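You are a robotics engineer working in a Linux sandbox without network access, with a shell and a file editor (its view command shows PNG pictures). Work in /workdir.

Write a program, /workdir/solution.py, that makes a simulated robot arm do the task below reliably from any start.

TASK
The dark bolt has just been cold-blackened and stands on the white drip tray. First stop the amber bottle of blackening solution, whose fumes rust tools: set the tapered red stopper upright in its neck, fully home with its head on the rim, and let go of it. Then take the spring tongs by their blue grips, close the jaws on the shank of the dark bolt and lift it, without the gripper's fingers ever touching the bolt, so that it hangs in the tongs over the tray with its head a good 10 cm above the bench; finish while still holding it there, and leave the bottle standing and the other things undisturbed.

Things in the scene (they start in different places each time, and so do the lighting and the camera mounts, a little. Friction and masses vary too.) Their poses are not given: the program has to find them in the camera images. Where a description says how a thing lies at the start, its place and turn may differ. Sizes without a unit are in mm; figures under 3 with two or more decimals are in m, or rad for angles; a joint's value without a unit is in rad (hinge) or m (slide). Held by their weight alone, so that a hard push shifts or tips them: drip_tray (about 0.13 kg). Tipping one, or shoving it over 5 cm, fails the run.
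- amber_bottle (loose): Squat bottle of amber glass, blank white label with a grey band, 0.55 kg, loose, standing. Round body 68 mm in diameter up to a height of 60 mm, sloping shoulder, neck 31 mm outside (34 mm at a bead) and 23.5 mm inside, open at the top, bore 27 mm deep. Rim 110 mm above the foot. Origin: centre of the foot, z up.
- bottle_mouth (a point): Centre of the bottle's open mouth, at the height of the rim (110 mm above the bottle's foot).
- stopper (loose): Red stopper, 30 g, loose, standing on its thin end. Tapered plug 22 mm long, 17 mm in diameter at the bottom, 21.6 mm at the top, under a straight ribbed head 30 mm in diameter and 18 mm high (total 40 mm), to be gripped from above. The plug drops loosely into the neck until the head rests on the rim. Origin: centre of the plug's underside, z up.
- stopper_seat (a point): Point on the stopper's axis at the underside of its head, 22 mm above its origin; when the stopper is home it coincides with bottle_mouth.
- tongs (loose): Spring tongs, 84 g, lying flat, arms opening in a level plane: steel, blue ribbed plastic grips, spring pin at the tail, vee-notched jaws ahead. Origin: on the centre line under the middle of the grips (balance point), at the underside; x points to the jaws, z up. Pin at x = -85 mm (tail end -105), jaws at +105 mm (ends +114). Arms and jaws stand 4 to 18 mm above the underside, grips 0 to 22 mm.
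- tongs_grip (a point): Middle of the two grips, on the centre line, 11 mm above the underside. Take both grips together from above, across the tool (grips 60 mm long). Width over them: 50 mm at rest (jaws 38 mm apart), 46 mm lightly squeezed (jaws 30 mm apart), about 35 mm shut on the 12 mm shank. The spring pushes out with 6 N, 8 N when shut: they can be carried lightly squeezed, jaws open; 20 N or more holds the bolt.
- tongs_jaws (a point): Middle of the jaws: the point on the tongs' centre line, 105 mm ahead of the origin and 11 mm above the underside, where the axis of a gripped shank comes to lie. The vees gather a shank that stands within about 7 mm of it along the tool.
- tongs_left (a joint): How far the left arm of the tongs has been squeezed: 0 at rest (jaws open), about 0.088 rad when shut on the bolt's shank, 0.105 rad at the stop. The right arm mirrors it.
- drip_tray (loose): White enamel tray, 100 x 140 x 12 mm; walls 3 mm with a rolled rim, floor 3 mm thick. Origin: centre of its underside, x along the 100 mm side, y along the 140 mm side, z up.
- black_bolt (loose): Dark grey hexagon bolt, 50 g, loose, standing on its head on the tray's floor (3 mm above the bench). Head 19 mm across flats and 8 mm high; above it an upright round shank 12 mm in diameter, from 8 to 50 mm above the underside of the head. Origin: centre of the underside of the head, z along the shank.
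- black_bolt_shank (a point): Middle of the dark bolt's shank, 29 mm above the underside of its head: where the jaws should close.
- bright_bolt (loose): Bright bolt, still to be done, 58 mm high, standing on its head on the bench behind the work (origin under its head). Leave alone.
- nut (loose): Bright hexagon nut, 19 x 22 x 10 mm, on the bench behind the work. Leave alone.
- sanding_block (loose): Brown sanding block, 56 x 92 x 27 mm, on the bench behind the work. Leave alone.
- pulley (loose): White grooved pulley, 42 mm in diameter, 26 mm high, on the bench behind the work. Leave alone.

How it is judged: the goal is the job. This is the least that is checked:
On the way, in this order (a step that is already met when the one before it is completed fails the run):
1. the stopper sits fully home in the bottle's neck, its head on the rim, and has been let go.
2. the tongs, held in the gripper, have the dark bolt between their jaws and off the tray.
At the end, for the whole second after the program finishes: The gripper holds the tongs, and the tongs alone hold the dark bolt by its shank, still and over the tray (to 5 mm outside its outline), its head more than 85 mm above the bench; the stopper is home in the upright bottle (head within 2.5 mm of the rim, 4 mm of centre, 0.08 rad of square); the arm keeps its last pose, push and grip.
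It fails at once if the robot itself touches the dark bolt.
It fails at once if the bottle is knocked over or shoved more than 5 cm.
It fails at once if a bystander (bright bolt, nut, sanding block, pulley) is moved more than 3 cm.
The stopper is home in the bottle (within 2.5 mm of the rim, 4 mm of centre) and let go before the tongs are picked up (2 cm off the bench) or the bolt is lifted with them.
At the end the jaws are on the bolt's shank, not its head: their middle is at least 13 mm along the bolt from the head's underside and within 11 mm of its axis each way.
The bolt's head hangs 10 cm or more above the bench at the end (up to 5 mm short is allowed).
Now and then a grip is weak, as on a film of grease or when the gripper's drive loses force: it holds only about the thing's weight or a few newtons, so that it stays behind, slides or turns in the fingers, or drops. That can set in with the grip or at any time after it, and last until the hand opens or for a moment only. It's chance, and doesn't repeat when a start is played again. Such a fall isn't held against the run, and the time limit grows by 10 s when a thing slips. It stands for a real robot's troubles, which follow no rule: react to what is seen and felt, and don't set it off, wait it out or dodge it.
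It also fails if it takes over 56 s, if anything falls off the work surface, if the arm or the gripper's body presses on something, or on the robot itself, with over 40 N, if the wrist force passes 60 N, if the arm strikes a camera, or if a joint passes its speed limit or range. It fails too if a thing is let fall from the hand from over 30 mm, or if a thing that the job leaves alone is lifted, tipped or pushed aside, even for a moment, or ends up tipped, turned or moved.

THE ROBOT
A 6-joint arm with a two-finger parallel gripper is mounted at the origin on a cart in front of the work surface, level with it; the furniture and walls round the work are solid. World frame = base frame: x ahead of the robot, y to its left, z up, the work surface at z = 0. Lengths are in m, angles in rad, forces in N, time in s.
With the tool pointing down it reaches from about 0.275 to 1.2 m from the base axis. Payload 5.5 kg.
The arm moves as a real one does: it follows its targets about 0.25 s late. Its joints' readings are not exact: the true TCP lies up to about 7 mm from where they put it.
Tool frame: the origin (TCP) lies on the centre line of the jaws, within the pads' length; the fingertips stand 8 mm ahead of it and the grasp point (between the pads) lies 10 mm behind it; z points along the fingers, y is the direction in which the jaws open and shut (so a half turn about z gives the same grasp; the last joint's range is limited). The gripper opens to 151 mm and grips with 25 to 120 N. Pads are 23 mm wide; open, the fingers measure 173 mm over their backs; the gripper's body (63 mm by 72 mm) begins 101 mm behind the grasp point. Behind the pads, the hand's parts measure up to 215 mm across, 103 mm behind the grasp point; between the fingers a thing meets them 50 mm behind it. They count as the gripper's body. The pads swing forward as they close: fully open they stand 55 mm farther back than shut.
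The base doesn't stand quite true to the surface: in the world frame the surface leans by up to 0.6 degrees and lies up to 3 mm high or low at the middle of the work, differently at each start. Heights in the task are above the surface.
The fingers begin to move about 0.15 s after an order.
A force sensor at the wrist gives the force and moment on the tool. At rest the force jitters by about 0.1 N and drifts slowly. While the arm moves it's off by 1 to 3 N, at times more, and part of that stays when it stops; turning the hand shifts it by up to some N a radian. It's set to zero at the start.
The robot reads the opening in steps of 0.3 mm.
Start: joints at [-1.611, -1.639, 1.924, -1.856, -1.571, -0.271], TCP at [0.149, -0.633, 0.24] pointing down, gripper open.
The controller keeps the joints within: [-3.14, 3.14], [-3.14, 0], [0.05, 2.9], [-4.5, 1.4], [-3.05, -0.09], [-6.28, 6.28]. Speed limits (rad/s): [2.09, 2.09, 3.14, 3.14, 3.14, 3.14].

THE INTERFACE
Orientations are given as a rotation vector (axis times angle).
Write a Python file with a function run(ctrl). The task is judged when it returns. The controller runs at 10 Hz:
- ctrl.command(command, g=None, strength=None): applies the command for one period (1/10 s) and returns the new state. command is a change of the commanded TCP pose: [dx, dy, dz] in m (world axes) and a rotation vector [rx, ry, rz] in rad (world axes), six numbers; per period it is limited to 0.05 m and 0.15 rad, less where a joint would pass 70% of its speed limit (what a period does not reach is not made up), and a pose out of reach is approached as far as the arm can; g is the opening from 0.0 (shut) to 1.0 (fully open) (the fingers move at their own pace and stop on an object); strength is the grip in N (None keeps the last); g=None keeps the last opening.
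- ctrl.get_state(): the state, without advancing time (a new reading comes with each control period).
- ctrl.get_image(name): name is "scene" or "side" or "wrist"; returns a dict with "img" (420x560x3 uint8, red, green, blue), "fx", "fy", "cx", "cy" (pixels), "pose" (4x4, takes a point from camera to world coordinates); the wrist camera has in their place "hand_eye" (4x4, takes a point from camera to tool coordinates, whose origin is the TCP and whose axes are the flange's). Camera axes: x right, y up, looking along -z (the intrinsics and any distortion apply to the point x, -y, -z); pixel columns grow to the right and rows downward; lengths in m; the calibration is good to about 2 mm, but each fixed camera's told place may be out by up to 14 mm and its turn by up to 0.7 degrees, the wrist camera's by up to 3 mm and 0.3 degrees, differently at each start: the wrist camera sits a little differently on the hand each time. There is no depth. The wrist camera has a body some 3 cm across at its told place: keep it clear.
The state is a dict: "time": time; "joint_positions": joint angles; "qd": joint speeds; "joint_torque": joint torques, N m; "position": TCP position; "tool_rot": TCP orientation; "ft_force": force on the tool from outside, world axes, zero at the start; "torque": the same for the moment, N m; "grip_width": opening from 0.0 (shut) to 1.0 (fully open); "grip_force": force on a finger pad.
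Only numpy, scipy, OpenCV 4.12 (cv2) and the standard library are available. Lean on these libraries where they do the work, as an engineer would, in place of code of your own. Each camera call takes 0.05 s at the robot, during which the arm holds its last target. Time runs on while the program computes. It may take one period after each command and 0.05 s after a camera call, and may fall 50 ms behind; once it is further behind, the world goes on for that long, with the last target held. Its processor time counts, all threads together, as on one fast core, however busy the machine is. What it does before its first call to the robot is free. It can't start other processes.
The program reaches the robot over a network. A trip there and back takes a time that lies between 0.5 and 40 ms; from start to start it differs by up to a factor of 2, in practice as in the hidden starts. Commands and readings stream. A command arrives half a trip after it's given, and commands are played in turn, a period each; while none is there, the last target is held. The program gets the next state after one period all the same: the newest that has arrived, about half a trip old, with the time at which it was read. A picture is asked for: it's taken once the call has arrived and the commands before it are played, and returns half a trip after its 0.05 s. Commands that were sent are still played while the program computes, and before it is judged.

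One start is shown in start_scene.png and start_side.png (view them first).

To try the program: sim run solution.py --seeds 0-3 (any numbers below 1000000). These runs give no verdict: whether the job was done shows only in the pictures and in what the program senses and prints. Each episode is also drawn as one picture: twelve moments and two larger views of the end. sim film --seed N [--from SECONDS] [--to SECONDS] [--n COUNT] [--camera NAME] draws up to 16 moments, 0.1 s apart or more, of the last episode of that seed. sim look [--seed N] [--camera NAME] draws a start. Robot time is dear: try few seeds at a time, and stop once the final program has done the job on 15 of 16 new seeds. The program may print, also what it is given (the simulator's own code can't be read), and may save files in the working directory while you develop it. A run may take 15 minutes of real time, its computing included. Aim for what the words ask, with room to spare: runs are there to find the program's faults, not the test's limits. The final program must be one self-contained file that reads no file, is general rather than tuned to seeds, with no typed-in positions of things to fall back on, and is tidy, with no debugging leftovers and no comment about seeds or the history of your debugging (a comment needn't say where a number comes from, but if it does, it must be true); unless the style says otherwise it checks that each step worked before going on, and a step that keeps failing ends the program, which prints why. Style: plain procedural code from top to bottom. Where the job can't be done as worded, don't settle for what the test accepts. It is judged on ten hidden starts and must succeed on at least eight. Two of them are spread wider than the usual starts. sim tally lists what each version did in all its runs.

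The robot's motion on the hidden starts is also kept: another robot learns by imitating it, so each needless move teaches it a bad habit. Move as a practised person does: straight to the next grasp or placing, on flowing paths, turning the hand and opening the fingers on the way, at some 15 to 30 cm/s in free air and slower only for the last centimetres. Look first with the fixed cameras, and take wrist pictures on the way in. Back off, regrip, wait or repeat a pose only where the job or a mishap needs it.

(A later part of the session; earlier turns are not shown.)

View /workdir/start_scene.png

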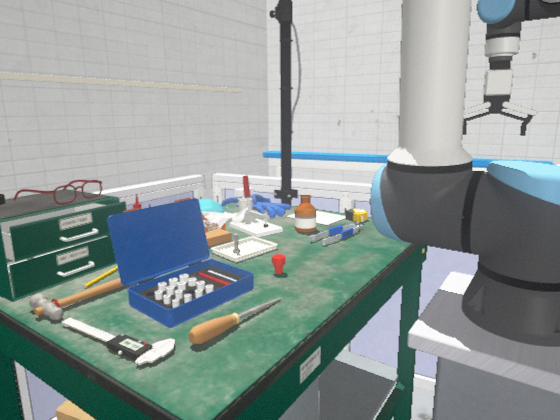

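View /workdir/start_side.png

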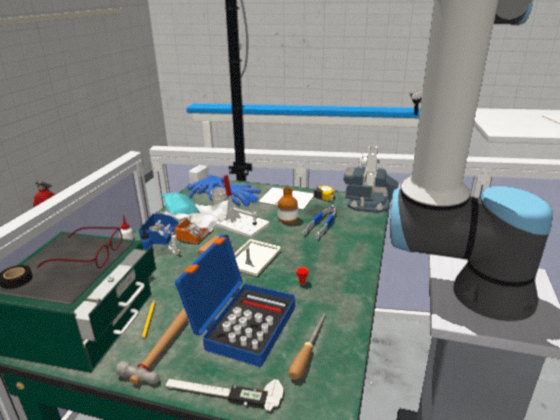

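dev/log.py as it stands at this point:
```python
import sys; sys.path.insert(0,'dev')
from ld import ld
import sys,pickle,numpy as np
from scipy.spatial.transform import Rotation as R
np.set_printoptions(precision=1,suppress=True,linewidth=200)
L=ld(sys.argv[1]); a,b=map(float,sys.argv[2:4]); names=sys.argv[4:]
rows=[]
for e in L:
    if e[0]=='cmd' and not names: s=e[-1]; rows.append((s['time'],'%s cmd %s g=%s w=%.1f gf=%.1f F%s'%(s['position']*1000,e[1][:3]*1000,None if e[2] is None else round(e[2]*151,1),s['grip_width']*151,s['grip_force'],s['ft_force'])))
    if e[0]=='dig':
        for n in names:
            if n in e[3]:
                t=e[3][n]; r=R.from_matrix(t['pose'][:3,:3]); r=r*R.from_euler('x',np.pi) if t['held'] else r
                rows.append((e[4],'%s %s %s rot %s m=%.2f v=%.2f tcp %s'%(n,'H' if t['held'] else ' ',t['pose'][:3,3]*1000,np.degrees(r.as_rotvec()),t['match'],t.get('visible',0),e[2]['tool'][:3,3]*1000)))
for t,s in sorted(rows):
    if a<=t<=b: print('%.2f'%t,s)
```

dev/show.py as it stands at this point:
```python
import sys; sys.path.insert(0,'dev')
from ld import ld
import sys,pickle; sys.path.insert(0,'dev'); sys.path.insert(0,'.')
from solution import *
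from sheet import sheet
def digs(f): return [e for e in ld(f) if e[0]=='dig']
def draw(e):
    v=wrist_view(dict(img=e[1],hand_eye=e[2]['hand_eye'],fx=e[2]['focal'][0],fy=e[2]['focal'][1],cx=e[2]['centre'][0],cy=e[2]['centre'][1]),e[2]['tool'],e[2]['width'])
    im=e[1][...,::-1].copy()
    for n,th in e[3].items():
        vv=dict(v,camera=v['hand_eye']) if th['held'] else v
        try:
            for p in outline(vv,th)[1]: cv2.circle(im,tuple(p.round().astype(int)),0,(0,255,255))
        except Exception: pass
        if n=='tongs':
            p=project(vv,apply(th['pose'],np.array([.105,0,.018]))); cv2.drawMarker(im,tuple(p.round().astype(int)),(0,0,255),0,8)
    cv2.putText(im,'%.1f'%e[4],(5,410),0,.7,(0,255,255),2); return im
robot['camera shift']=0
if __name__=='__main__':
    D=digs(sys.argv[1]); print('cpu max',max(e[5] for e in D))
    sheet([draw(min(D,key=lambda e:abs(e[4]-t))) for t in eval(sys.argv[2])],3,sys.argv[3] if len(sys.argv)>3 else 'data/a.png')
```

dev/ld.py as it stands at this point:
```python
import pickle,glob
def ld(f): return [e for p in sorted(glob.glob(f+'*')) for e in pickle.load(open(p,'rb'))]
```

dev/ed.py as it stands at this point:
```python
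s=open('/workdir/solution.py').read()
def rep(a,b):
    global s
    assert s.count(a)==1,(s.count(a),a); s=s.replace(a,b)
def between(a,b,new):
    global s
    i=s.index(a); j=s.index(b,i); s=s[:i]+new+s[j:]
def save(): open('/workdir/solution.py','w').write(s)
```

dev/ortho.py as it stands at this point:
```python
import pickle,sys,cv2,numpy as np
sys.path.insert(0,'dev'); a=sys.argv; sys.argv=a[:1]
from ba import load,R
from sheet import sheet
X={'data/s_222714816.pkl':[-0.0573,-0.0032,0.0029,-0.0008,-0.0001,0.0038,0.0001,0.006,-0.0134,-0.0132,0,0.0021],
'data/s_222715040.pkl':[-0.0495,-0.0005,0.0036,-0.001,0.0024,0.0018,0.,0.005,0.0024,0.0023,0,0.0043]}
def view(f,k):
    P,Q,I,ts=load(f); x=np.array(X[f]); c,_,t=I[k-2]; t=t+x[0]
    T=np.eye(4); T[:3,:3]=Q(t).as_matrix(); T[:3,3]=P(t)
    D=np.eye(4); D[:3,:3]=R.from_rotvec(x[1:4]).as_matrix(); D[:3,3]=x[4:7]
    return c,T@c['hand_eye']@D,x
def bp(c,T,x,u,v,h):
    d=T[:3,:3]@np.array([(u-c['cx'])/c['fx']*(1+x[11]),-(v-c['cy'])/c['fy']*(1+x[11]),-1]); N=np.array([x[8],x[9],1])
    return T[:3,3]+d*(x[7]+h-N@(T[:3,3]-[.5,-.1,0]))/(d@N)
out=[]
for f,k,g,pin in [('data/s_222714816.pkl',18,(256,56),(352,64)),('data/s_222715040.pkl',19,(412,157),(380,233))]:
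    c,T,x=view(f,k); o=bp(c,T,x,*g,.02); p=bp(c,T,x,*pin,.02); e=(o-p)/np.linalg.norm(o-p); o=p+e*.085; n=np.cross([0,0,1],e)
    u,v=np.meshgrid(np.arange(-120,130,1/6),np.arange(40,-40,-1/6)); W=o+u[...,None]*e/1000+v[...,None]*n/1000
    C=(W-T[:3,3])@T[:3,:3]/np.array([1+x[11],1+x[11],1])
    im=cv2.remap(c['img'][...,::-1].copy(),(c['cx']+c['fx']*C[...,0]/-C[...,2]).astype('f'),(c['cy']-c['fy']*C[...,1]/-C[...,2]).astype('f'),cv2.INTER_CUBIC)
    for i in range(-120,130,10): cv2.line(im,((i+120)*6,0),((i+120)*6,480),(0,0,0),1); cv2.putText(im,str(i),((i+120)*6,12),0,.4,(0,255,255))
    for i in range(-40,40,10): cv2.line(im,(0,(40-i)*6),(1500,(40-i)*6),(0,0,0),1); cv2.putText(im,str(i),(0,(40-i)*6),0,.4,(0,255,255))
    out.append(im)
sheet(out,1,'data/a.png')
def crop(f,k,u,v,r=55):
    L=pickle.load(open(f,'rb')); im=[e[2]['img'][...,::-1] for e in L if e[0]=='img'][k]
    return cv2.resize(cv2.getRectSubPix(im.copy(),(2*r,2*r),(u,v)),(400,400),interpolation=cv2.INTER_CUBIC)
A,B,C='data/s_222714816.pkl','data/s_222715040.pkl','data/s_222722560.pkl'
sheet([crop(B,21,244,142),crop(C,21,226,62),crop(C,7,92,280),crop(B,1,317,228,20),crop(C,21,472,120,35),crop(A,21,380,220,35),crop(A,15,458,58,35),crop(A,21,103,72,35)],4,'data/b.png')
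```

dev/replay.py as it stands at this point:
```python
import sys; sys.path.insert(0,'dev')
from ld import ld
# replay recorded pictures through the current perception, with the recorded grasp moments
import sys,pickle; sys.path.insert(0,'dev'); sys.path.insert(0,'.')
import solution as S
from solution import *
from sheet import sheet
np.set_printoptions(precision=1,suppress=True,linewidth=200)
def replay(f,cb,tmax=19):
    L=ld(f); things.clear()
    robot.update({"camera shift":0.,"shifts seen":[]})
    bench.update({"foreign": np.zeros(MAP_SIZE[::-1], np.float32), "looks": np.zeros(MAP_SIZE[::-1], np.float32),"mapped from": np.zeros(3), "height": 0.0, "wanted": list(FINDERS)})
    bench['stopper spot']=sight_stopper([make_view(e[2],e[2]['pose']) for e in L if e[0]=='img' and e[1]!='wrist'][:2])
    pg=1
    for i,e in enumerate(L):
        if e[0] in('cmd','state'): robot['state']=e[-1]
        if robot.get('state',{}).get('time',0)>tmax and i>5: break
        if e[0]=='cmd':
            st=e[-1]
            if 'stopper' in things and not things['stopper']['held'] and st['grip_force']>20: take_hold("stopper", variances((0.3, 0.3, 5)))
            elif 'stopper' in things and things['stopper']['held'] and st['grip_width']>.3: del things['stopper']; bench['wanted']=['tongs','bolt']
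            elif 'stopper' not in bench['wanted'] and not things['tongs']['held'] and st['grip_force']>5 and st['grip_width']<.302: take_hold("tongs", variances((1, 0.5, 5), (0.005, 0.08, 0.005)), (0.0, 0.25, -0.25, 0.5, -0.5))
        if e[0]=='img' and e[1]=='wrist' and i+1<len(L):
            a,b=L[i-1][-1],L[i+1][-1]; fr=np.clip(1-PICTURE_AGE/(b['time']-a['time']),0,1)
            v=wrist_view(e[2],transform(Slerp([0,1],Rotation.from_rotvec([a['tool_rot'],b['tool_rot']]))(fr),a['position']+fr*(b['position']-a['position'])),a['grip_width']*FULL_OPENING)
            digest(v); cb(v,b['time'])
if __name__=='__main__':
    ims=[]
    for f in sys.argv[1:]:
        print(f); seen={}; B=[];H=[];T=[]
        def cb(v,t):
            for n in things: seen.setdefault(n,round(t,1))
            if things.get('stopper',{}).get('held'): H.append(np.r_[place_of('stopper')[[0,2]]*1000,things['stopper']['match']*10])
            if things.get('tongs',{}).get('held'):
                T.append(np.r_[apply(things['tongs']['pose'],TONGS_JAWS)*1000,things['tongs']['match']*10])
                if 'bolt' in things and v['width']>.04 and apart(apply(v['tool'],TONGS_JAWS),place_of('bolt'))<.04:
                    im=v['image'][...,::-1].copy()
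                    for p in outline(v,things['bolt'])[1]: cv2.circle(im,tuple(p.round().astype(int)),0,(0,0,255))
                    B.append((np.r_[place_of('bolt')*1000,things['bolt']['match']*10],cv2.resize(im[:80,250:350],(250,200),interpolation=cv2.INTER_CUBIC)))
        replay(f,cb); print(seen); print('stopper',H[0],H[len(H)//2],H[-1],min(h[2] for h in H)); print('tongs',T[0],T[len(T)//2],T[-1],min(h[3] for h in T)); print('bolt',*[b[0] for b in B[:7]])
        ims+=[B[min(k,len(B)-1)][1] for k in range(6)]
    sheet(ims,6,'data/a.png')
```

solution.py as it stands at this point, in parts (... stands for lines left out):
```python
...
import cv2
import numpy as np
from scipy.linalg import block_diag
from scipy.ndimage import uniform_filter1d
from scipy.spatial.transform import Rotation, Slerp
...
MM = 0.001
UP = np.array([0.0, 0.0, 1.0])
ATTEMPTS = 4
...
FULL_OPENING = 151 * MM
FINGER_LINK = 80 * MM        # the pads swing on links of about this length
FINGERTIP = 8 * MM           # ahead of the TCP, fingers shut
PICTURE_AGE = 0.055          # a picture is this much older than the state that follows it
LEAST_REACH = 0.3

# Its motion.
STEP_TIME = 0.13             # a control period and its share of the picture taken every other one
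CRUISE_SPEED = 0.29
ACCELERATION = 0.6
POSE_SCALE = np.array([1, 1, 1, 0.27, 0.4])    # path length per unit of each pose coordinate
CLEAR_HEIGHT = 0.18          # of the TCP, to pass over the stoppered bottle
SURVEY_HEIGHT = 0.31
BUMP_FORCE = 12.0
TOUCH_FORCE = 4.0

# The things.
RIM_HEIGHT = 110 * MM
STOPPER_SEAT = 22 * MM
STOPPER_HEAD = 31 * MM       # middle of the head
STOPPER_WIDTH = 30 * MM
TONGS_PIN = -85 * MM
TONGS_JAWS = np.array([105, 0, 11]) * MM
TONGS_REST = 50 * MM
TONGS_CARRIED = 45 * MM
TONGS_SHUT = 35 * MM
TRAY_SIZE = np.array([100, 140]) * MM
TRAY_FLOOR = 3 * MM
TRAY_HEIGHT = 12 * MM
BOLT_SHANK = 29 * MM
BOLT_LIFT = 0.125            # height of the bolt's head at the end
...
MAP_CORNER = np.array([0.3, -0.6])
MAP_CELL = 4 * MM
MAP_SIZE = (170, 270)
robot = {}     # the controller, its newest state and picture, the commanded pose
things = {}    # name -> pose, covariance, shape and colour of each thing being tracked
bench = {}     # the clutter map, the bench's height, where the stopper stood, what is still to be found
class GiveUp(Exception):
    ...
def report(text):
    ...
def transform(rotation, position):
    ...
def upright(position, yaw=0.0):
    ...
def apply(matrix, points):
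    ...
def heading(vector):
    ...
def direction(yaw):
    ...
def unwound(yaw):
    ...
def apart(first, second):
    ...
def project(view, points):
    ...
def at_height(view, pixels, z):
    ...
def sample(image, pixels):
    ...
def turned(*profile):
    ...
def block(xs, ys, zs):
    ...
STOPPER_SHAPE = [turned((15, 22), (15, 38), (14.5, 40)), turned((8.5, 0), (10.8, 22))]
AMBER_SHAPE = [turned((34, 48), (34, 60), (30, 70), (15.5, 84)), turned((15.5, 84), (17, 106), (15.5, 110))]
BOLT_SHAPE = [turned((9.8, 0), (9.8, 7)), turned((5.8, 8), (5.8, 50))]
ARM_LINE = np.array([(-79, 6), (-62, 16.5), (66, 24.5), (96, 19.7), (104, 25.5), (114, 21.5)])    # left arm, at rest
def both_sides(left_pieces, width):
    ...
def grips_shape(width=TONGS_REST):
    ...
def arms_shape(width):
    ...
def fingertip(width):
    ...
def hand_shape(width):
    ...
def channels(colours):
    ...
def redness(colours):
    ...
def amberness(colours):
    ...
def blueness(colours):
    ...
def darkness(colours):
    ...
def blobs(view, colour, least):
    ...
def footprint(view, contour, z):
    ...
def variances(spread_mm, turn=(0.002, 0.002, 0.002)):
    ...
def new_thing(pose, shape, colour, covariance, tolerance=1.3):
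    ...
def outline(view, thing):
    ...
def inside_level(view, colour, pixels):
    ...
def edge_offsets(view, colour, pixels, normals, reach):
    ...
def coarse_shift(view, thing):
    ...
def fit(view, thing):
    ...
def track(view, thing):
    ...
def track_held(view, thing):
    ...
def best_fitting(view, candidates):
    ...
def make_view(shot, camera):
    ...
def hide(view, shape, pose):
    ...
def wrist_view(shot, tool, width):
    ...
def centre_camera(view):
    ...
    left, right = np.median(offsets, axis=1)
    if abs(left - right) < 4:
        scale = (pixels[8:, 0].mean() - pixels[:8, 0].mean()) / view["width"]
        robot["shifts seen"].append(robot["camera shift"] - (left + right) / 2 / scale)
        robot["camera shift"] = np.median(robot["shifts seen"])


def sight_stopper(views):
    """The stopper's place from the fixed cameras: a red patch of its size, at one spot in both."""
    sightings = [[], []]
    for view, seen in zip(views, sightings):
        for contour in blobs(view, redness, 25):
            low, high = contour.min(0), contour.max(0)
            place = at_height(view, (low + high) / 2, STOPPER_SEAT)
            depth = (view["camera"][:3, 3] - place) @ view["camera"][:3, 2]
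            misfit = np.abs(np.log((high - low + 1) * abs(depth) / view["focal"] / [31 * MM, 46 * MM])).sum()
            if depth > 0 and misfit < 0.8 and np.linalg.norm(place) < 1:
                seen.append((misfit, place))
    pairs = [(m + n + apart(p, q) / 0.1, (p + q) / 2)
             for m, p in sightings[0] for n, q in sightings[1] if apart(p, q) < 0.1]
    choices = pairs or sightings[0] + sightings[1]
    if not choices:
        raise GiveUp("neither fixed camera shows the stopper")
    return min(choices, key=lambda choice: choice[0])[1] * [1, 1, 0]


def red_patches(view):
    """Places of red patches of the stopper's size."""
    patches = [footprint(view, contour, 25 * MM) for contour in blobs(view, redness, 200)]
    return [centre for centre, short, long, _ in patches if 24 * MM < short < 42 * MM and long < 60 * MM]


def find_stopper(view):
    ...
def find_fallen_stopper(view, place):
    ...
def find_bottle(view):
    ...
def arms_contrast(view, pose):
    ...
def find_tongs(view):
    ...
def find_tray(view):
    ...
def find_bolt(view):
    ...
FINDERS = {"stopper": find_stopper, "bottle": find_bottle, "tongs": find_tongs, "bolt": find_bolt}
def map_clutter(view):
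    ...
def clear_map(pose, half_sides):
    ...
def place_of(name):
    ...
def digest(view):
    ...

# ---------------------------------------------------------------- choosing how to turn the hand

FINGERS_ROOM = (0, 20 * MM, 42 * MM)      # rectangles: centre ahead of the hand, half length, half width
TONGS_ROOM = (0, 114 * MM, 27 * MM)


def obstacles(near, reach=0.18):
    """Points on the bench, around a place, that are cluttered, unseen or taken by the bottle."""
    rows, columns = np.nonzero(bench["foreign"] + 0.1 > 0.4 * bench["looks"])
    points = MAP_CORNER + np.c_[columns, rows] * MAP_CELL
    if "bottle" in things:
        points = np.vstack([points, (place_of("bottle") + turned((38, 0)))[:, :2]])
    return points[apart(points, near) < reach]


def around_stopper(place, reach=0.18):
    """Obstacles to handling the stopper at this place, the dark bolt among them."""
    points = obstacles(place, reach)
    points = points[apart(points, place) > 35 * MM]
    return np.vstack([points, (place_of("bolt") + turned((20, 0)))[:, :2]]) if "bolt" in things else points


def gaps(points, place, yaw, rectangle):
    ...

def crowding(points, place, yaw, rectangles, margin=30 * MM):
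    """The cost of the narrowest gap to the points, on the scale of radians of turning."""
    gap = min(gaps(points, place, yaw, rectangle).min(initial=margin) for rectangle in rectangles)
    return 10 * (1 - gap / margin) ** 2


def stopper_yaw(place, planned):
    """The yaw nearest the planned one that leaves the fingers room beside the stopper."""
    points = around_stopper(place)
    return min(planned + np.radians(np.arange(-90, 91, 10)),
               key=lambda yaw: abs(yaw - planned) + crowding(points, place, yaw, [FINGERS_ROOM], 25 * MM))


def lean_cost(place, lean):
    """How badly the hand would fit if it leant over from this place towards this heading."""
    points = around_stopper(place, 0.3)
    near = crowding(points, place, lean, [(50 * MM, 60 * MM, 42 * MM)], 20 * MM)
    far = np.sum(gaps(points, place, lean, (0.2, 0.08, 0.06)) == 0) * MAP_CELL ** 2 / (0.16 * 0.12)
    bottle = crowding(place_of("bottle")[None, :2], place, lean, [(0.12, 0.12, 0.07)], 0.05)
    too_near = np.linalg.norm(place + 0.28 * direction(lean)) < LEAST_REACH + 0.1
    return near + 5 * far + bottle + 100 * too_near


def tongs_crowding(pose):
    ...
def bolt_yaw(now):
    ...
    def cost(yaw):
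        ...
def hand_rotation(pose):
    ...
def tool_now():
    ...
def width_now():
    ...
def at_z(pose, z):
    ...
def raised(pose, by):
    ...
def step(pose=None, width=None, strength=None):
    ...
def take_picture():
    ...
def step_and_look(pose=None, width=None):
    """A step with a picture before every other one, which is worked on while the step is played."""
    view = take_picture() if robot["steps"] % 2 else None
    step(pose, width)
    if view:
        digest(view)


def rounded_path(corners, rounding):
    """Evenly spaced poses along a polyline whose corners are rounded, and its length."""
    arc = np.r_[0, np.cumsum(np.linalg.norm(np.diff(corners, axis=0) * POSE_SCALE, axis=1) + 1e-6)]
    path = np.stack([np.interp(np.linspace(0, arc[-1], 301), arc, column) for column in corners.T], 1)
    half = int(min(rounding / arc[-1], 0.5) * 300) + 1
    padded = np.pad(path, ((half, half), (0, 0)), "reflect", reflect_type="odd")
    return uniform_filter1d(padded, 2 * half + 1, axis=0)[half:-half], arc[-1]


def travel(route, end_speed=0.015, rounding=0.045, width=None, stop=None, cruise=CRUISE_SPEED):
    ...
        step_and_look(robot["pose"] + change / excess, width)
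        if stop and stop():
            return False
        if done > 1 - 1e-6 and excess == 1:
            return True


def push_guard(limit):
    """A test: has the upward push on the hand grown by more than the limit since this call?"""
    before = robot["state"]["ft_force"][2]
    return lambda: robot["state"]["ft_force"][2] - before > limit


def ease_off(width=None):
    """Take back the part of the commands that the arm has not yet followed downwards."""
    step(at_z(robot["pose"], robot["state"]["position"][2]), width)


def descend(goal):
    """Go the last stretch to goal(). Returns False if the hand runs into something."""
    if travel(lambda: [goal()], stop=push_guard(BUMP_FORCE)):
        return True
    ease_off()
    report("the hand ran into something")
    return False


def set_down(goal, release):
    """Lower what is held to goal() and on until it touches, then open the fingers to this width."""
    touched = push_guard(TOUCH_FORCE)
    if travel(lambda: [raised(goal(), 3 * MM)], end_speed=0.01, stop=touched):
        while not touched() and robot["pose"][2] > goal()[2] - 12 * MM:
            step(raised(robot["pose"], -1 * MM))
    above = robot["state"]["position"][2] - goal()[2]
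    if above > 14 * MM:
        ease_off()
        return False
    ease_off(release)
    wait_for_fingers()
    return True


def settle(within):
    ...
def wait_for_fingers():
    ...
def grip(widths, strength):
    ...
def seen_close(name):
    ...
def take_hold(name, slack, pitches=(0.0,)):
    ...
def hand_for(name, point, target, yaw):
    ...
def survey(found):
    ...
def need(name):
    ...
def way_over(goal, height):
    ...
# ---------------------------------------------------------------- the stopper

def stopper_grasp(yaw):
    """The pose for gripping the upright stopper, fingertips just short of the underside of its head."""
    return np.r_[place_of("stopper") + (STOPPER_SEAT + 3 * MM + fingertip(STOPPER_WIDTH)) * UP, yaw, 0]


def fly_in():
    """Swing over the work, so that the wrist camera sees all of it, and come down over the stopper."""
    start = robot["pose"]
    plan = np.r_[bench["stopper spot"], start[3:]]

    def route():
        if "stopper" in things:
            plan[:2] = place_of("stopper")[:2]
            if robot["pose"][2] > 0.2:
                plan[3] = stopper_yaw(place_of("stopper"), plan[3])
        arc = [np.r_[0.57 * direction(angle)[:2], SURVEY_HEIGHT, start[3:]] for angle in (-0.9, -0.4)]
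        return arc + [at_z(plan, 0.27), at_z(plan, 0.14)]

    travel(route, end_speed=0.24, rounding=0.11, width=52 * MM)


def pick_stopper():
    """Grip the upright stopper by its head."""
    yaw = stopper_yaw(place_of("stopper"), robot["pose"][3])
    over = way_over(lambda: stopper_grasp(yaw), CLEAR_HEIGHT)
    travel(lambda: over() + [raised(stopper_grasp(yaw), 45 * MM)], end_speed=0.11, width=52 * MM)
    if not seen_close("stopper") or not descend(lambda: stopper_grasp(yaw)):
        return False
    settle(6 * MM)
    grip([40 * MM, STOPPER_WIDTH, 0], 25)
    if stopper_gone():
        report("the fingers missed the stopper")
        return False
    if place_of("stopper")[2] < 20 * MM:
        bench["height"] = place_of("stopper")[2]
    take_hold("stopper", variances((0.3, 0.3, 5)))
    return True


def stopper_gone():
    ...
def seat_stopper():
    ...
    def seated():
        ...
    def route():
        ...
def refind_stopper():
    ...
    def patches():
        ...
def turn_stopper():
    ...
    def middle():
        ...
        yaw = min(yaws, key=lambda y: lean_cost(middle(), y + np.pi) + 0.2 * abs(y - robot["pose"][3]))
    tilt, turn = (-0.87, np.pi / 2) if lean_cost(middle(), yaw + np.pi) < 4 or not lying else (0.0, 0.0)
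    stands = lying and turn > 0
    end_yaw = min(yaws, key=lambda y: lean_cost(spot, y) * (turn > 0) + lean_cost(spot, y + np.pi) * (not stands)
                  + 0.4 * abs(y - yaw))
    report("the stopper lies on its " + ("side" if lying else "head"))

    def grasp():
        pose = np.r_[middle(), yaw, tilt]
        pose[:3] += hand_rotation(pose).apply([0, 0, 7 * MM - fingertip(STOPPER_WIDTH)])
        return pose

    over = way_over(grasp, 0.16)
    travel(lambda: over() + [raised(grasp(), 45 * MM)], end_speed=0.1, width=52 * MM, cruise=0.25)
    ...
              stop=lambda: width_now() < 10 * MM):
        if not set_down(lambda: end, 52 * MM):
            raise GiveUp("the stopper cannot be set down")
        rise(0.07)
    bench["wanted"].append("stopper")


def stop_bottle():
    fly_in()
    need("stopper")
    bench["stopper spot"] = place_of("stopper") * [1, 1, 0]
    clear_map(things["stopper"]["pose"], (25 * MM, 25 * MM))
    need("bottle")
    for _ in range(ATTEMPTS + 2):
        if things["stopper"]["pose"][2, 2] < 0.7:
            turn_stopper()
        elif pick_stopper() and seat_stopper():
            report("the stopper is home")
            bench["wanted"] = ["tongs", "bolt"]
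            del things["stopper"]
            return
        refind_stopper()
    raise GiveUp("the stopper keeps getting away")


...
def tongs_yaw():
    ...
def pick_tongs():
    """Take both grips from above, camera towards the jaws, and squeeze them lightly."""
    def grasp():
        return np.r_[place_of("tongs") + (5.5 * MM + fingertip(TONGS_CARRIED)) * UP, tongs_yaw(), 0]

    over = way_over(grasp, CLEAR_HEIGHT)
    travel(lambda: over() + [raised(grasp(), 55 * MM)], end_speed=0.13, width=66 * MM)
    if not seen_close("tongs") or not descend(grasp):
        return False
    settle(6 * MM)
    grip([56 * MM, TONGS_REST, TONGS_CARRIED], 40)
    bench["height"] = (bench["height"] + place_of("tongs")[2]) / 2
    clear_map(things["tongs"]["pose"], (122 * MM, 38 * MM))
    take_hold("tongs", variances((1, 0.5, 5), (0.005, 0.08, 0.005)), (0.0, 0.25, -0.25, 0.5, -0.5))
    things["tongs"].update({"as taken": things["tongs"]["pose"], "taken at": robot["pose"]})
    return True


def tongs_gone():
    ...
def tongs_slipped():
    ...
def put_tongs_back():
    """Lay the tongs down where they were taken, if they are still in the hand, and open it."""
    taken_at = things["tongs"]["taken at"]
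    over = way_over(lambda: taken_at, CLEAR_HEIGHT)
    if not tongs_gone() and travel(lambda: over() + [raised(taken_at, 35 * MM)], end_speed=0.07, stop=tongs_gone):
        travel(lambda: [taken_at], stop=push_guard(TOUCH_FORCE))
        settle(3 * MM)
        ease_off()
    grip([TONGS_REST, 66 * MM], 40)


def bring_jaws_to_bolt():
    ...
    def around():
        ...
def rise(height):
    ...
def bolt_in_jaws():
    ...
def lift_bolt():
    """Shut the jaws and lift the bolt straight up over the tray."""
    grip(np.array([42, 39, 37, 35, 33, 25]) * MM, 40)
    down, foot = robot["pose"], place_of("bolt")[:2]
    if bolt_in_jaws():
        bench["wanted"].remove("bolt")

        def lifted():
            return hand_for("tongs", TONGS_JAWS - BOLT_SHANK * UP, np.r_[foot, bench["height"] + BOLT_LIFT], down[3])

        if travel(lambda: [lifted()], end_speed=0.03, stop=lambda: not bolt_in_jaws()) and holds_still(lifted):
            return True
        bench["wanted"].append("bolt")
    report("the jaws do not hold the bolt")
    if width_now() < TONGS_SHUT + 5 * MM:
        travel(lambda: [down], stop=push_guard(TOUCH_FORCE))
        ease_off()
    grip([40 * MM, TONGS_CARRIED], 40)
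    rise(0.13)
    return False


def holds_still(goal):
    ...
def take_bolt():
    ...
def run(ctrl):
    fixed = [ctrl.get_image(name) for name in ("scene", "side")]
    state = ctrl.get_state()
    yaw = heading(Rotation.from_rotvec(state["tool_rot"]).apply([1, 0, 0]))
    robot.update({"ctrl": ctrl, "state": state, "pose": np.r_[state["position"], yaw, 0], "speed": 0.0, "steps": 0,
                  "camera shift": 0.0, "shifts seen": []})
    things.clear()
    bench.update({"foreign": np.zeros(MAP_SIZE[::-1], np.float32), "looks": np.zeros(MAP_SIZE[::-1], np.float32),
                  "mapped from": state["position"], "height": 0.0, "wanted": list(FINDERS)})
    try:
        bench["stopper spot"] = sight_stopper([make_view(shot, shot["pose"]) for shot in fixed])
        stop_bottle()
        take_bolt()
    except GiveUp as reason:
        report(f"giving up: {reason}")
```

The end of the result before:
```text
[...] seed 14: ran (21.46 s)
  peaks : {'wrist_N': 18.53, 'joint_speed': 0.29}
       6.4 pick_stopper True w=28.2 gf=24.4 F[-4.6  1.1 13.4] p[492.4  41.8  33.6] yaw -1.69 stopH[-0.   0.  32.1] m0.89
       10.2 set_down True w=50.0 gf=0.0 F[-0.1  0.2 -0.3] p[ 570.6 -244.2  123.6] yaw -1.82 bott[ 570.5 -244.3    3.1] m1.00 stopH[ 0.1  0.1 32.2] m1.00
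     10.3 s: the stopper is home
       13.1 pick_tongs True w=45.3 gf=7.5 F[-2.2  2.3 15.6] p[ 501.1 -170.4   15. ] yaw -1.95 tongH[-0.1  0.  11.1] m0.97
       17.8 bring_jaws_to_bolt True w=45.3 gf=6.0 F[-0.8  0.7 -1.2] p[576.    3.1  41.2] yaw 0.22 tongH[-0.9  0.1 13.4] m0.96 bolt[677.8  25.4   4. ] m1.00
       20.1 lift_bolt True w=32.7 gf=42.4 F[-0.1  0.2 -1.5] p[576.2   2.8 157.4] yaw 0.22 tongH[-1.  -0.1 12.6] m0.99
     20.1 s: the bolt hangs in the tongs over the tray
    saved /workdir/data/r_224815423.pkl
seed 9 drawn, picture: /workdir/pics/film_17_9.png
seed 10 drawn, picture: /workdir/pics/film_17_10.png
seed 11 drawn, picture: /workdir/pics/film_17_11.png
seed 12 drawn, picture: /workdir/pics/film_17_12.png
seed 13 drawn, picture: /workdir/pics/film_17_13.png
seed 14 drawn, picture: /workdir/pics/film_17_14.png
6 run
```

```bash
cd /workdir; python3 dev/log.py data/r_224742860.pkl 12.3 15.2; python3 dev/show.py data/r_224742860.pkl "[12.3,12.6,12.9,13.5,14.2,15.3]"; cat > dev/prof.py <<'E'
import sys; sys.path.insert(0,'dev')
from ld import ld
import numpy as np,cv2
from scipy.spatial.transform import Rotation as R
rows=[]
for f in sys.argv[1:]:
    S={e[-1]['time']:e[-1] for e in ld(f) if e[0] in('cmd','state')}; t=np.array(sorted(S)); P=np.array([S[k]['position'] for k in t])
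    Y=np.unwrap([np.arctan2(*R.from_rotvec(S[k]['tool_rot']).apply([1,0,0])[1::-1]) for k in t]); v=np.linalg.norm(np.diff(P,axis=0),axis=1)/np.diff(t)
    im=np.full((260,1600,3),255,'B'); sc=1280/max(22,t[-1])
    def pl(x,y,c): cv2.polylines(im,[np.c_[x,y].astype(np.int32)],False,c,1,cv2.LINE_AA)
    for g in (0,.1,.2,.3): pl([0,1280],[250-g*700]*2,(220,220,220))
    for k in range(int(t[-1])+1): cv2.putText(im,str(k),(int(k*sc),258),0,.3,(0,0,0))
    pl(t[1:]*sc,250-v*700,(0,0,255)); pl(t*sc,250-P[:,2]*700,(255,0,0)); pl(t*sc,130-Y*35,(0,150,0)); pl(1450-(P[:,1]+.2)*300,250-(P[:,0]-.1)*300,(0,0,0))
    rows.append(im)
cv2.imwrite('data/b.png',np.vstack(rows))
E
python3 dev/prof.py data/r_224805679.pkl data/r_224745992.pkl data/r_224775060.pkl data/r_224819214.pkl data/r_224815423.pkl
```

View /workdir/data/a.png

View /workdir/data/b.png

```text
12.35 [ 447.4 -195.5   57.1] cmd [ 0.1  0.1 -8.7] g=None w=65.9 gf=0.0 F[ 0.  -0.  -0.7]
12.52 [ 447.1 -195.2   41.2] cmd [ 0.   0.1 -6.3] g=None w=65.9 gf=0.0 F[-0.2  0.6 -0.1]
12.62 [ 447.1 -195.1   34.6] cmd [ 0.2  0.  -4.2] g=None w=65.9 gf=0.0 F[-0.6  0.7 -0. ]
12.78 [ 447.1 -194.9   26. ] cmd [ 0.1  0.  -3.1] g=None w=65.9 gf=0.0 F[-0.6  0.6  0.2]
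12.88 [ 447.2 -195.    22.7] cmd [ 0.2 -0.  -1.1] g=None w=65.9 gf=4.2 F[-1.6  4.1 12. ]
12.98 [ 447.5 -195.1   20.4] cmd [0.  0.  6.1] g=None w=65.9 gf=1.8 F[-0.2  2.   4.6]
13.08 [ 447.4 -194.9   20.3] cmd [ 0.   0.  16.3] g=None w=65.9 gf=0.4 F[-0.4  0.5  0.1]
13.24 [ 447.4 -194.8   29.2] cmd [ 0.   0.  21.9] g=None w=65.9 gf=0.0 F[ 0.4 -0.7 -0.5]
13.34 [ 447.5 -194.9   39.3] cmd [0.  0.  9.1] g=None w=65.9 gf=0.0 F[ 0.3  0.8 -0.9]
13.51 [ 447.8 -195.2   57.9] cmd [ 0.3 -0.   1.1] g=66.0 w=65.9 gf=0.0 F[-0.1 -0.7  0.6]
13.61 [ 447.9 -195.2   64.1] cmd [ -0.    0.  -11.5] g=None w=65.9 gf=0.0 F[0.5 0.  0.9]
13.78 [ 447.9 -195.1   63.3] cmd [ -0.    0.  -14.4] g=None w=65.9 gf=0.0 F[-0.4 -0.1  0.7]
13.88 [ 448.  -195.1   57.9] cmd [ -0.1   0.1 -10.2] g=None w=65.9 gf=0.0 F[-0.1 -0.3  2.2]
14.04 [ 447.8 -194.9   44.7] cmd [-0.   0.  -7.3] g=None w=65.9 gf=0.0 F[0.4 0.3 0. ]
14.14 [ 447.8 -194.8   38. ] cmd [-0.  -0.  -5.1] g=None w=65.9 gf=0.0 F[0.3 0.4 0.4]
14.31 [ 447.7 -194.7   28.6] cmd [-0.   0.  -3.7] g=None w=65.9 gf=0.0 F[-1.  -0.1  0.1]
14.41 [ 447.6 -194.7   24.7] cmd [ 0.  -0.1 -2.3] g=None w=65.9 gf=0.0 F[-0.4 -0.4  0.1]
14.51 [ 447.6 -194.7   21.4] cmd [0. 0. 0.] g=None w=65.9 gf=0.0 F[-0.7  0.2  0.2]
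14.61 [ 447.7 -194.8   19.2] cmd [0. 0. 0.] g=56.0 w=65.9 gf=3.6 F[-2.4  3.   9.7]
14.71 [ 447.8 -194.9   18.1] cmd [0. 0. 0.] g=50.0 w=62.3 gf=0.0 F[-0.1  0.4 -0.4]
14.81 [ 447.6 -194.7   17.3] cmd [0. 0. 0.] g=45.0 w=52.2 gf=0.0 F[-0.  -0.1  0. ]
14.91 [ 448.1 -195.2   17.5] cmd [0. 0. 0.] g=None w=46.7 gf=7.3 F[-1.   0.6 14.9]
15.01 [ 448.4 -195.5   17.7] cmd [0. 0. 0.] g=None w=45.3 gf=7.6 F[-3.   1.6 16.8]
15.17 [ 448.3 -195.4   17.7] cmd [ 0.   0.  10.1] g=None w=45.3 gf=7.0 F[-0.3  0.2  8.1]
cpu max 0.030979109000000005
```

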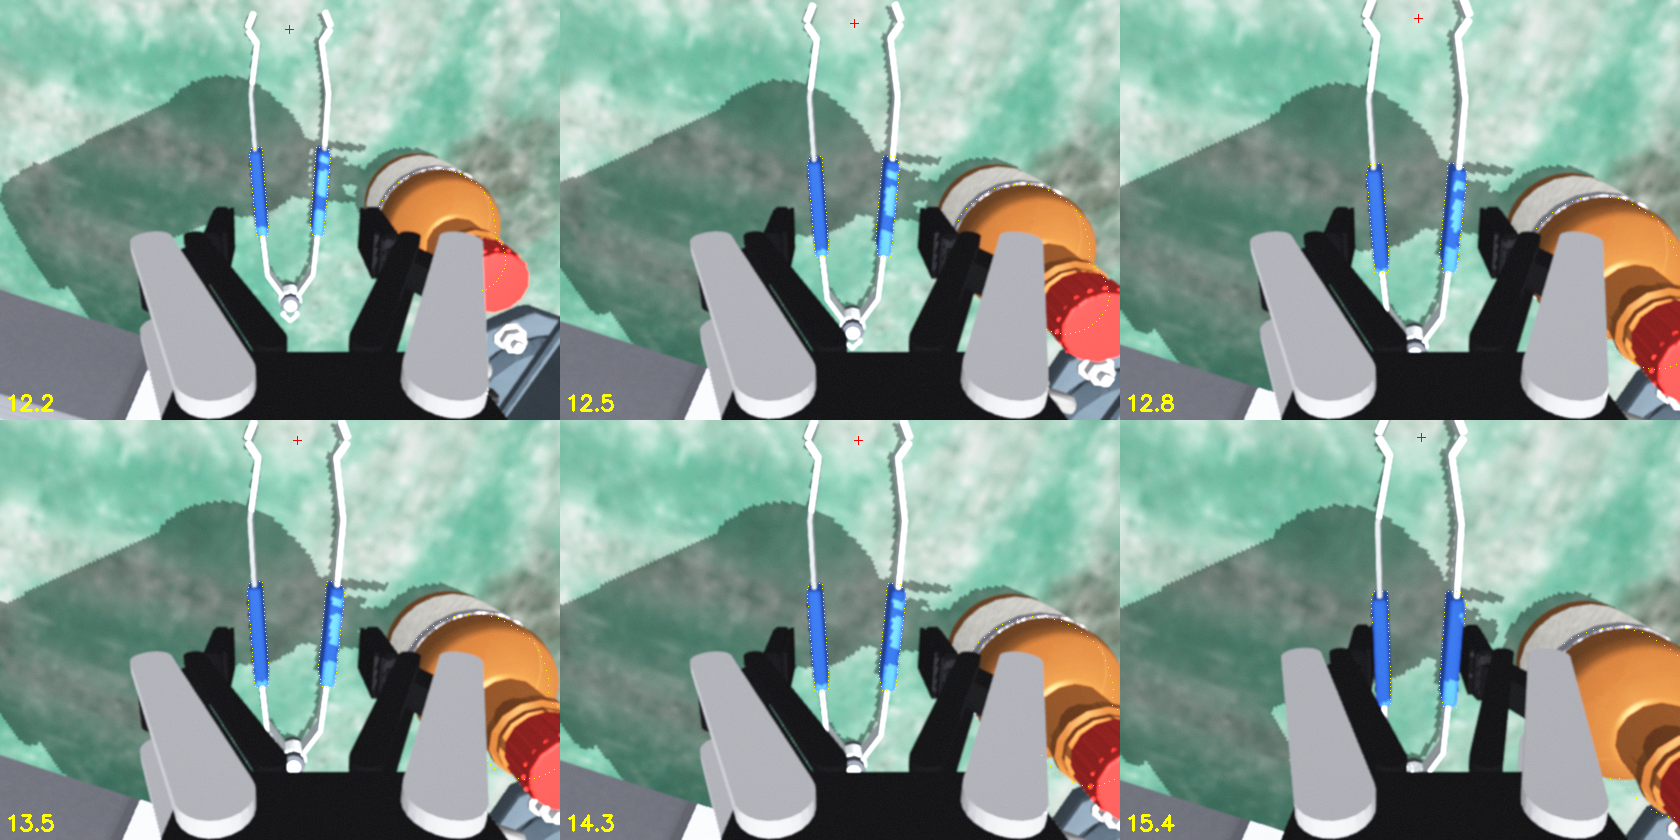

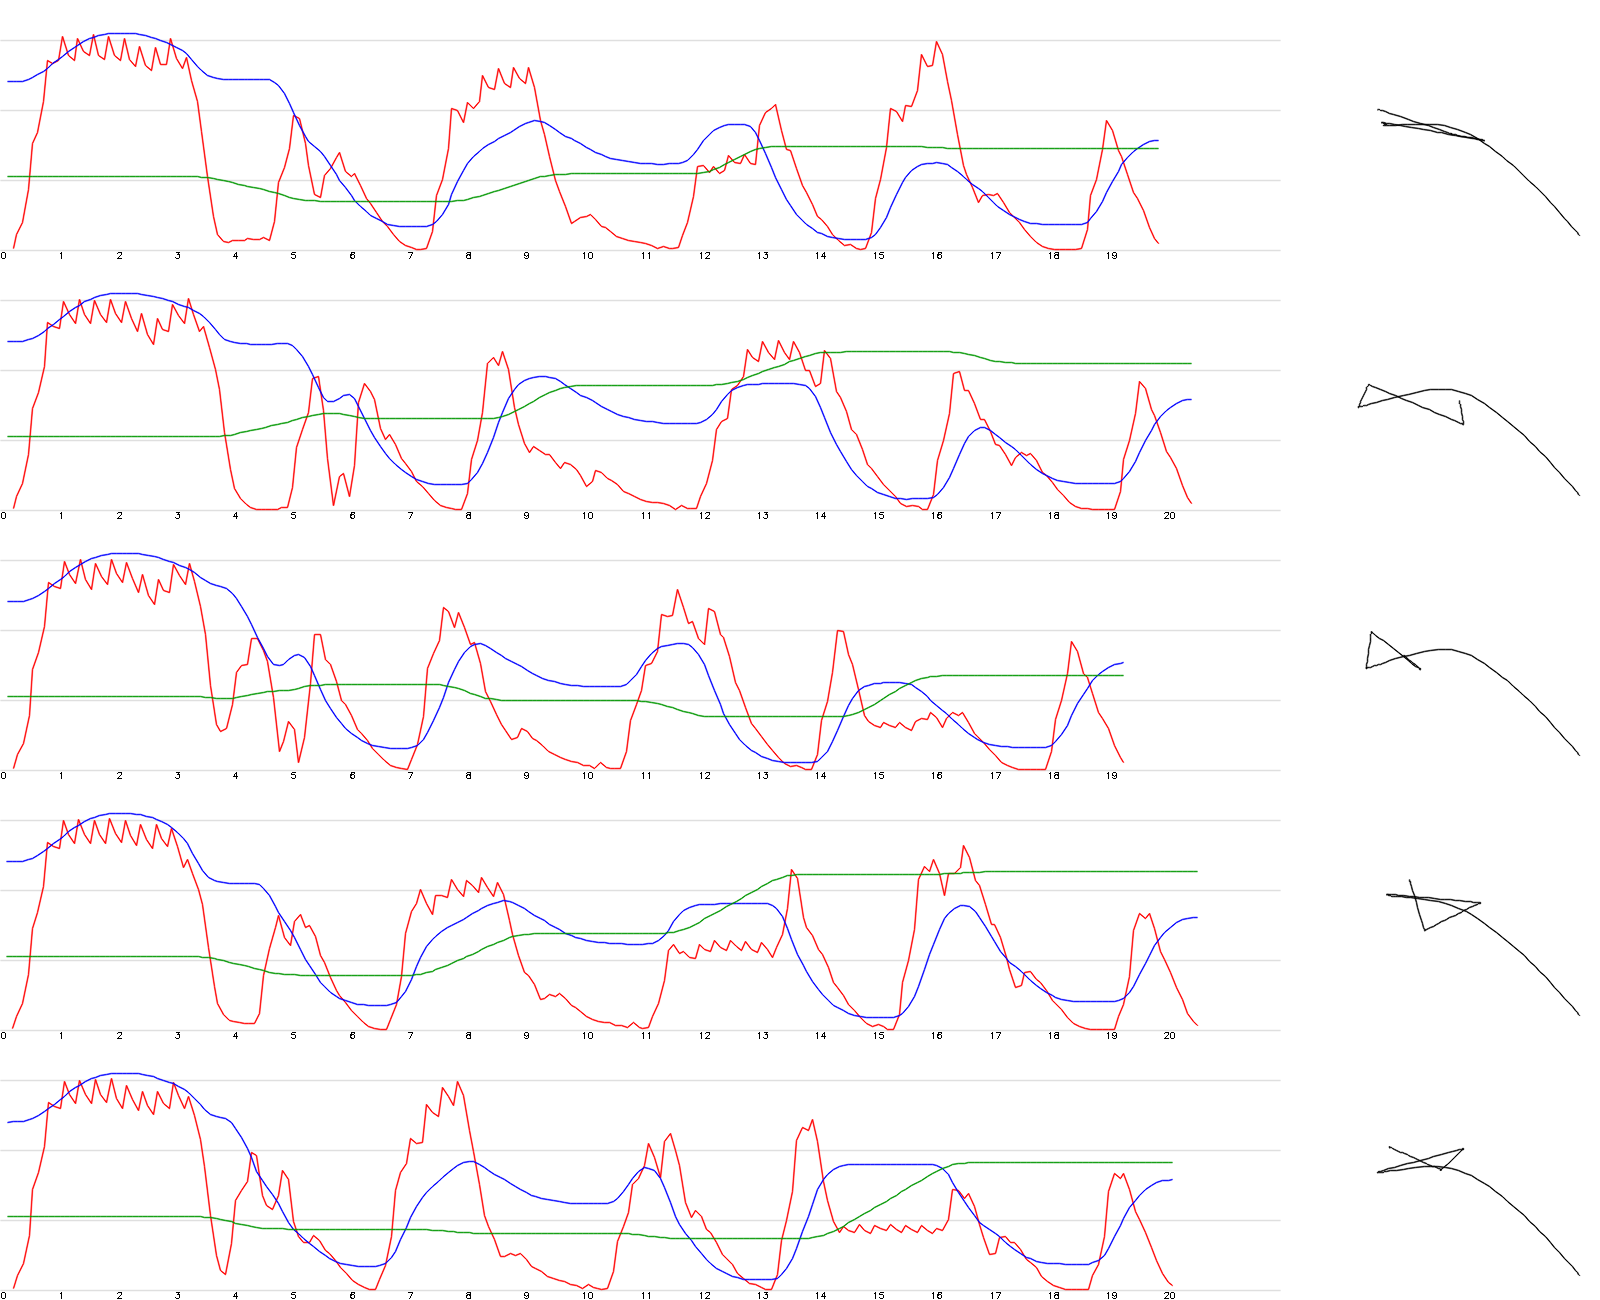

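```bash
cd /workdir/dev; python3 - <<'E'
from ed import *
between('def sight_stopper','def red_patches','''def sight(views, colour, size, height):
    """A thing's rough place from the fixed cameras, or None.

    It is a patch of this colour and size (width, height in mm) whose middle is at this height,
    if possible at the same spot in both cameras.
    """
    sightings = [[], []]
    for view, seen in zip(views, sightings):
        for contour in blobs(view, colour, 25):
            low, high = contour.min(0), contour.max(0)
            place = at_height(view, (low + high) / 2, height)
            depth = (view["camera"][:3, 3] - place) @ view["camera"][:3, 2]
            misfit = np.abs(np.log((high - low + 1) * abs(depth) / view["focal"] / MM / size)).sum()
            if depth > 0 and misfit < 0.7 and np.linalg.norm(place) < 1:
                seen.append((misfit, place * [1, 1, 0]))
    pairs = [(m + n + apart(p, q) / 0.1, (p + q) / 2)
             for m, p in sightings[0] for n, q in sightings[1] if apart(p, q) < 0.1]
    return min(pairs or sightings[0] + sightings[1] or [(0, None)], key=lambda choice: choice[0])[1]


''')
between('def stopper_yaw','def lean_cost','''def stopper_yaw(place, planned, points):
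    """The yaw nearest the planned one that leaves the fingers room between the stopper and these points."""
    return min(planned + np.radians(np.arange(-90, 91, 10)),
               key=lambda yaw: abs(yaw - planned) + crowding(points, place, yaw, [FINGERS_ROOM], 25 * MM))


''')
rep('''def obstacles(near''','''def ring(place, radius_mm):
    return (place + turned((radius_mm, 0)))[:, :2]


def obstacles(near''')
rep('(place_of("bottle") + turned((38, 0)))[:, :2]','ring(place_of("bottle"), 38)')
rep('(place_of("bolt") + turned((20, 0)))[:, :2]','ring(place_of("bolt"), 20)')
between('def fly_in','    over = way_over(lambda: stopper_grasp','''def fly_in(bottle_sighted):
    """Swing over the work, so that the wrist camera sees all of it, and come down over the stopper."""
    start = robot["pose"]
    plan = np.r_[bench["stopper spot"], start[3:]]

    def route():
        if "stopper" in things:
            plan[:2] = place_of("stopper")[:2]
        if "bottle" in things and "stopper" in things:
            plan[3] = stopper_yaw(place_of("stopper"), plan[3], ring(place_of("bottle"), 36))
        elif bottle_sighted is not None:
            plan[3] = stopper_yaw(bench["stopper spot"], plan[3], ring(bottle_sighted, 36))
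        arc = [np.r_[0.57 * direction(angle)[:2], SURVEY_HEIGHT, yaw, 0]
               for angle, yaw in ((-0.9, start[3]), (-0.4, (start[3] + plan[3]) / 2))]
        return arc + [at_z(plan, 0.27), at_z(plan, 0.14)]

    travel(route, end_speed=0.24, rounding=0.11, width=52 * MM)


def pick_stopper(yaw):
    """Grip the upright stopper by its head."""
''')
between('def stop_bottle','            report("the stopper is home")','''def stop_bottle(fixed_views):
    bench["stopper spot"] = sight(fixed_views, redness, (31, 46), STOPPER_SEAT)
    if bench["stopper spot"] is None:
        raise GiveUp("neither fixed camera shows the stopper")
    fly_in(sight(fixed_views, amberness, (68, 70), 75 * MM))
    need("stopper")
    need("bottle")
    bench["stopper spot"] = place_of("stopper") * [1, 1, 0]
    clear_map(things["stopper"]["pose"], (30 * MM, 30 * MM))
    for attempt in range(ATTEMPTS + 2):
        in_the_way = around_stopper(place_of("stopper")) if attempt else ring(place_of("bottle"), 34)
        if things["stopper"]["pose"][2, 2] < 0.7:
            turn_stopper()
        elif pick_stopper(stopper_yaw(place_of("stopper"), robot["pose"][3], in_the_way)) and seat_stopper():
''')
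rep('''        bench["stopper spot"] = sight_stopper([make_view(shot, shot["pose"]) for shot in fixed])
        stop_bottle()''','''        stop_bottle([make_view(shot, shot["pose"]) for shot in fixed])''')
between('def rounded_path','def push_guard','''def resample(poses, count=301):
    """Evenly spaced poses along a polyline, and its length. The hand turns and moves at the same time."""
    moves = np.diff(poses, axis=0) * POSE_SCALE
    lengths = np.maximum(np.linalg.norm(moves[:, :3], axis=1), np.linalg.norm(moves[:, 3:], axis=1))
    arc = np.r_[0, np.cumsum(lengths + 1e-9)]
    return np.stack([np.interp(np.linspace(0, arc[-1], count), arc, column) for column in poses.T], 1), arc[-1]


def rounded_path(corners, rounding):
    """Like resample, but with the corners rounded off over this distance either side."""
    path, length = resample(corners)
    half = int(min(rounding / length, 0.5) * len(path)) + 1
    padded = np.pad(path, ((half, half), (0, 0)), "reflect", reflect_type="odd")
    return resample(uniform_filter1d(padded, 2 * half + 1, axis=0)[half:-half])


def travel(route, end_speed=0.015, rounding=0.045, width=None, stop=None, cruise=CRUISE_SPEED):
    """Move through the corners that route() gives, asking anew as the pictures come in.

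    With an end speed above 3 cm/s the last part of a step is left to the move that follows.
    Returns False, at once, when stop() says so.
    """
    corners = np.vstack([robot["pose"], route()])
    done, speed = 0.0, robot["speed"]
    while True:
        update = np.array(route()) - corners[1:]
        size = np.linalg.norm(update * POSE_SCALE, axis=1).max()
        corners[1:] += update * min(0.7, 0.02 / (size + 1e-9))
        path, length = rounded_path(corners, rounding)
        left = length * (1 - done)
        speed = min(cruise, speed + ACCELERATION * STEP_TIME, end_speed + 2.5 * left)
        # A large correction is worked off before the last stretch is begun.
        done += np.clip(left - 2 * max(size - 3 * MM, 0), 0, speed * STEP_TIME) / length
        change = np.array([np.interp(done, np.linspace(0, 1, len(path)), column) for column in path.T]) - robot["pose"]
        # The controller drops what exceeds its limits, so no step may.
        swing = abs(heading(robot["pose"] + change) - heading(robot["pose"]))
        excess = max(1.0, np.linalg.norm(change[:3]) / 0.045, np.linalg.norm(change[3:]) / 0.145,
                     swing / 0.13, (swing + abs(change[3])) / 0.2)
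        step_and_look(robot["pose"] + change / excess, width)
        if stop and stop():
            return False
        handover = end_speed * STEP_TIME if end_speed > 0.03 and size < 5 * MM else 1e-6
        if length * (1 - done) < handover and excess == 1:
            return True


''')
rep('POSE_SCALE = np.array([1, 1, 1, 0.27, 0.4])','POSE_SCALE = np.array([1, 1, 1, 0.28, 0.45])')
between('def descend','def set_down','''def descend(goal):
    """Go the last stretch to goal(). Returns False if the hand runs into something well short of it."""
    if travel(lambda: [goal()], stop=push_guard(BUMP_FORCE)):
        return True
    ease_off()
    report("the hand ran into something")
    return robot["pose"][2] - goal()[2] < 5 * MM


''')
rep('BUMP_FORCE = 12.0','BUMP_FORCE = 8.0')
between('    def grasp():\n        return np.r_[place_of("tongs")','    bench["height"] = (bench','''    # Beside the bottle the hand stays narrower and higher, for its knuckles to clear the bottle's shoulder.
    tight = apart(place_of("tongs"), place_of("bottle")) < 0.105
    opening, tips = (56 * MM, 8.5 * MM) if tight else (64 * MM, 5.5 * MM)

    def grasp():
        return np.r_[place_of("tongs") + (tips + fingertip(TONGS_CARRIED)) * UP, tongs_yaw(), 0]

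    over = way_over(grasp, CLEAR_HEIGHT)
    travel(lambda: over() + [raised(grasp(), 55 * MM)], end_speed=0.14, width=opening)
    if not seen_close("tongs") or not descend(grasp):
        return False
    grip([55 * MM, 52 * MM, 49 * MM, TONGS_CARRIED], 40)
''')
rep('grip([TONGS_REST, 66 * MM], 40)','grip([TONGS_REST, 58 * MM], 40)')
rep('''        if travel(lambda: [lifted()], end_speed=0.03''','''        if travel(lambda: [lifted()], end_speed=0.03''')
save()
E
cd ..; sed -i "s/bench\['stopper spot'\]=sight_stopper(\(.*\))$/V=\1; bench['stopper spot']=sight(V,redness,(31,46),STOPPER_SEAT); bench['b']=sight(V,amberness,(68,70),.075)/" dev/replay.py
cat > /tmp/s.py <<'E'
import sys,glob; sys.path.insert(0,'dev')
from replay import *
for f in ['data/x5.pkl']+sorted(glob.glob('data/r_*.pkl')):
    R={}
    def cb(v,t):
        for n in things:
            if not things[n]['held']: R[n]=things[n]['pose'].copy()
    replay(f,cb,5); P=lambda n:R[n][:3,3]
    print(f,(bench['stopper spot']-P('stopper'))[:2]*1e3,None if bench['b'] is None else (bench['b']-P('bottle'))[:2]*1e3,'s-b %.0f'%(apart(P('stopper'),P('bottle'))*1e3),'bottle in tongs',apply(np.linalg.inv(R['tongs']),P('bottle'))*1e3,'%.1f'%(robot['camera shift']*1e3),len(robot['shifts seen']), 'bolt',P('bolt')*1e3)
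E
python3 /tmp/s.py
```

```text
data/x5.pkl [ 5.4 -1.8] [7.7 9.1] s-b 339 bottle in tongs [143.4 124.4  -2.4] -1.7 9 bolt [668.9  49.2   3.4]
data/r_223633324.pkl [-9.2  6.5] [-16.2   5.8] s-b 216 bottle in tongs [142.2 -99.7  -3.7] -1.5 9 bolt [ 450.5 -236.7    4.6]
data/r_223636182.pkl [-11.6  10. ] [-6.8 14.7] s-b 208 bottle in tongs [-30.8 123.   -1.1] 1.2 9 bolt [678.7  46.6   4.4]
data/r_224378565.pkl [ 9.6 -6.8] [-323.6  344.7] s-b 130 bottle in tongs [ 349.9 -163.1   -3.1] -1.8 9 bolt [ 589.9 -125.6    7.9]
data/r_224385045.pkl [-9.6  8.2] [-12.2  18.1] s-b 346 bottle in tongs [ 76.7 -89.4  -1.1] -0.3 9 bolt [547.2   2.2   4.9]
data/r_224417084.pkl [  3.8 -21.1] [  5.9 -24.9] s-b 184 bottle in tongs [-74.1 -91.5  -2.7] -0.2 9 bolt [ 452.2 -254.6    5.6]
data/r_224742860.pkl [0.4 1.5] [  8.6 -16.3] s-b 284 bottle in tongs [ -9.2 -86.2  -0.2] -0.6 9 bolt [671.   23.8   5.6]
data/r_224745992.pkl [-0.6  4.8] [2.5 2.6] s-b 85 bottle in tongs [342.2  26.1  -0.2] 1.2 9 bolt [ 540.9 -157.4    6. ]
data/r_224775060.pkl [2.8 2.1] [2.8 3.8] s-b 121 bottle in tongs [-196.4   64.5   -1.1] -2.1 9 bolt [ 558.3 -113.1    4.5]
data/r_224805679.pkl [-12.3  27.5] [-8.3 42.6] s-b 347 bottle in tongs [  30.9 -109.2   -0.4] -2.3 9 bolt [656.2 -11.5   4.7]
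data/r_224815423.pkl [-3.6 14.1] [-1.4 23. ] s-b 299 bottle in tongs [44.3 94.2  0.3] -1.5 9 bolt [681.7  28.    3.3]
data/r_224819214.pkl [-5.  -9.5] [ -7.7 -13.8] s-b 318 bottle in tongs [-113.4 -178.3   -4.4] -2.8 9 bolt [647.8  28.2   2.7]
```

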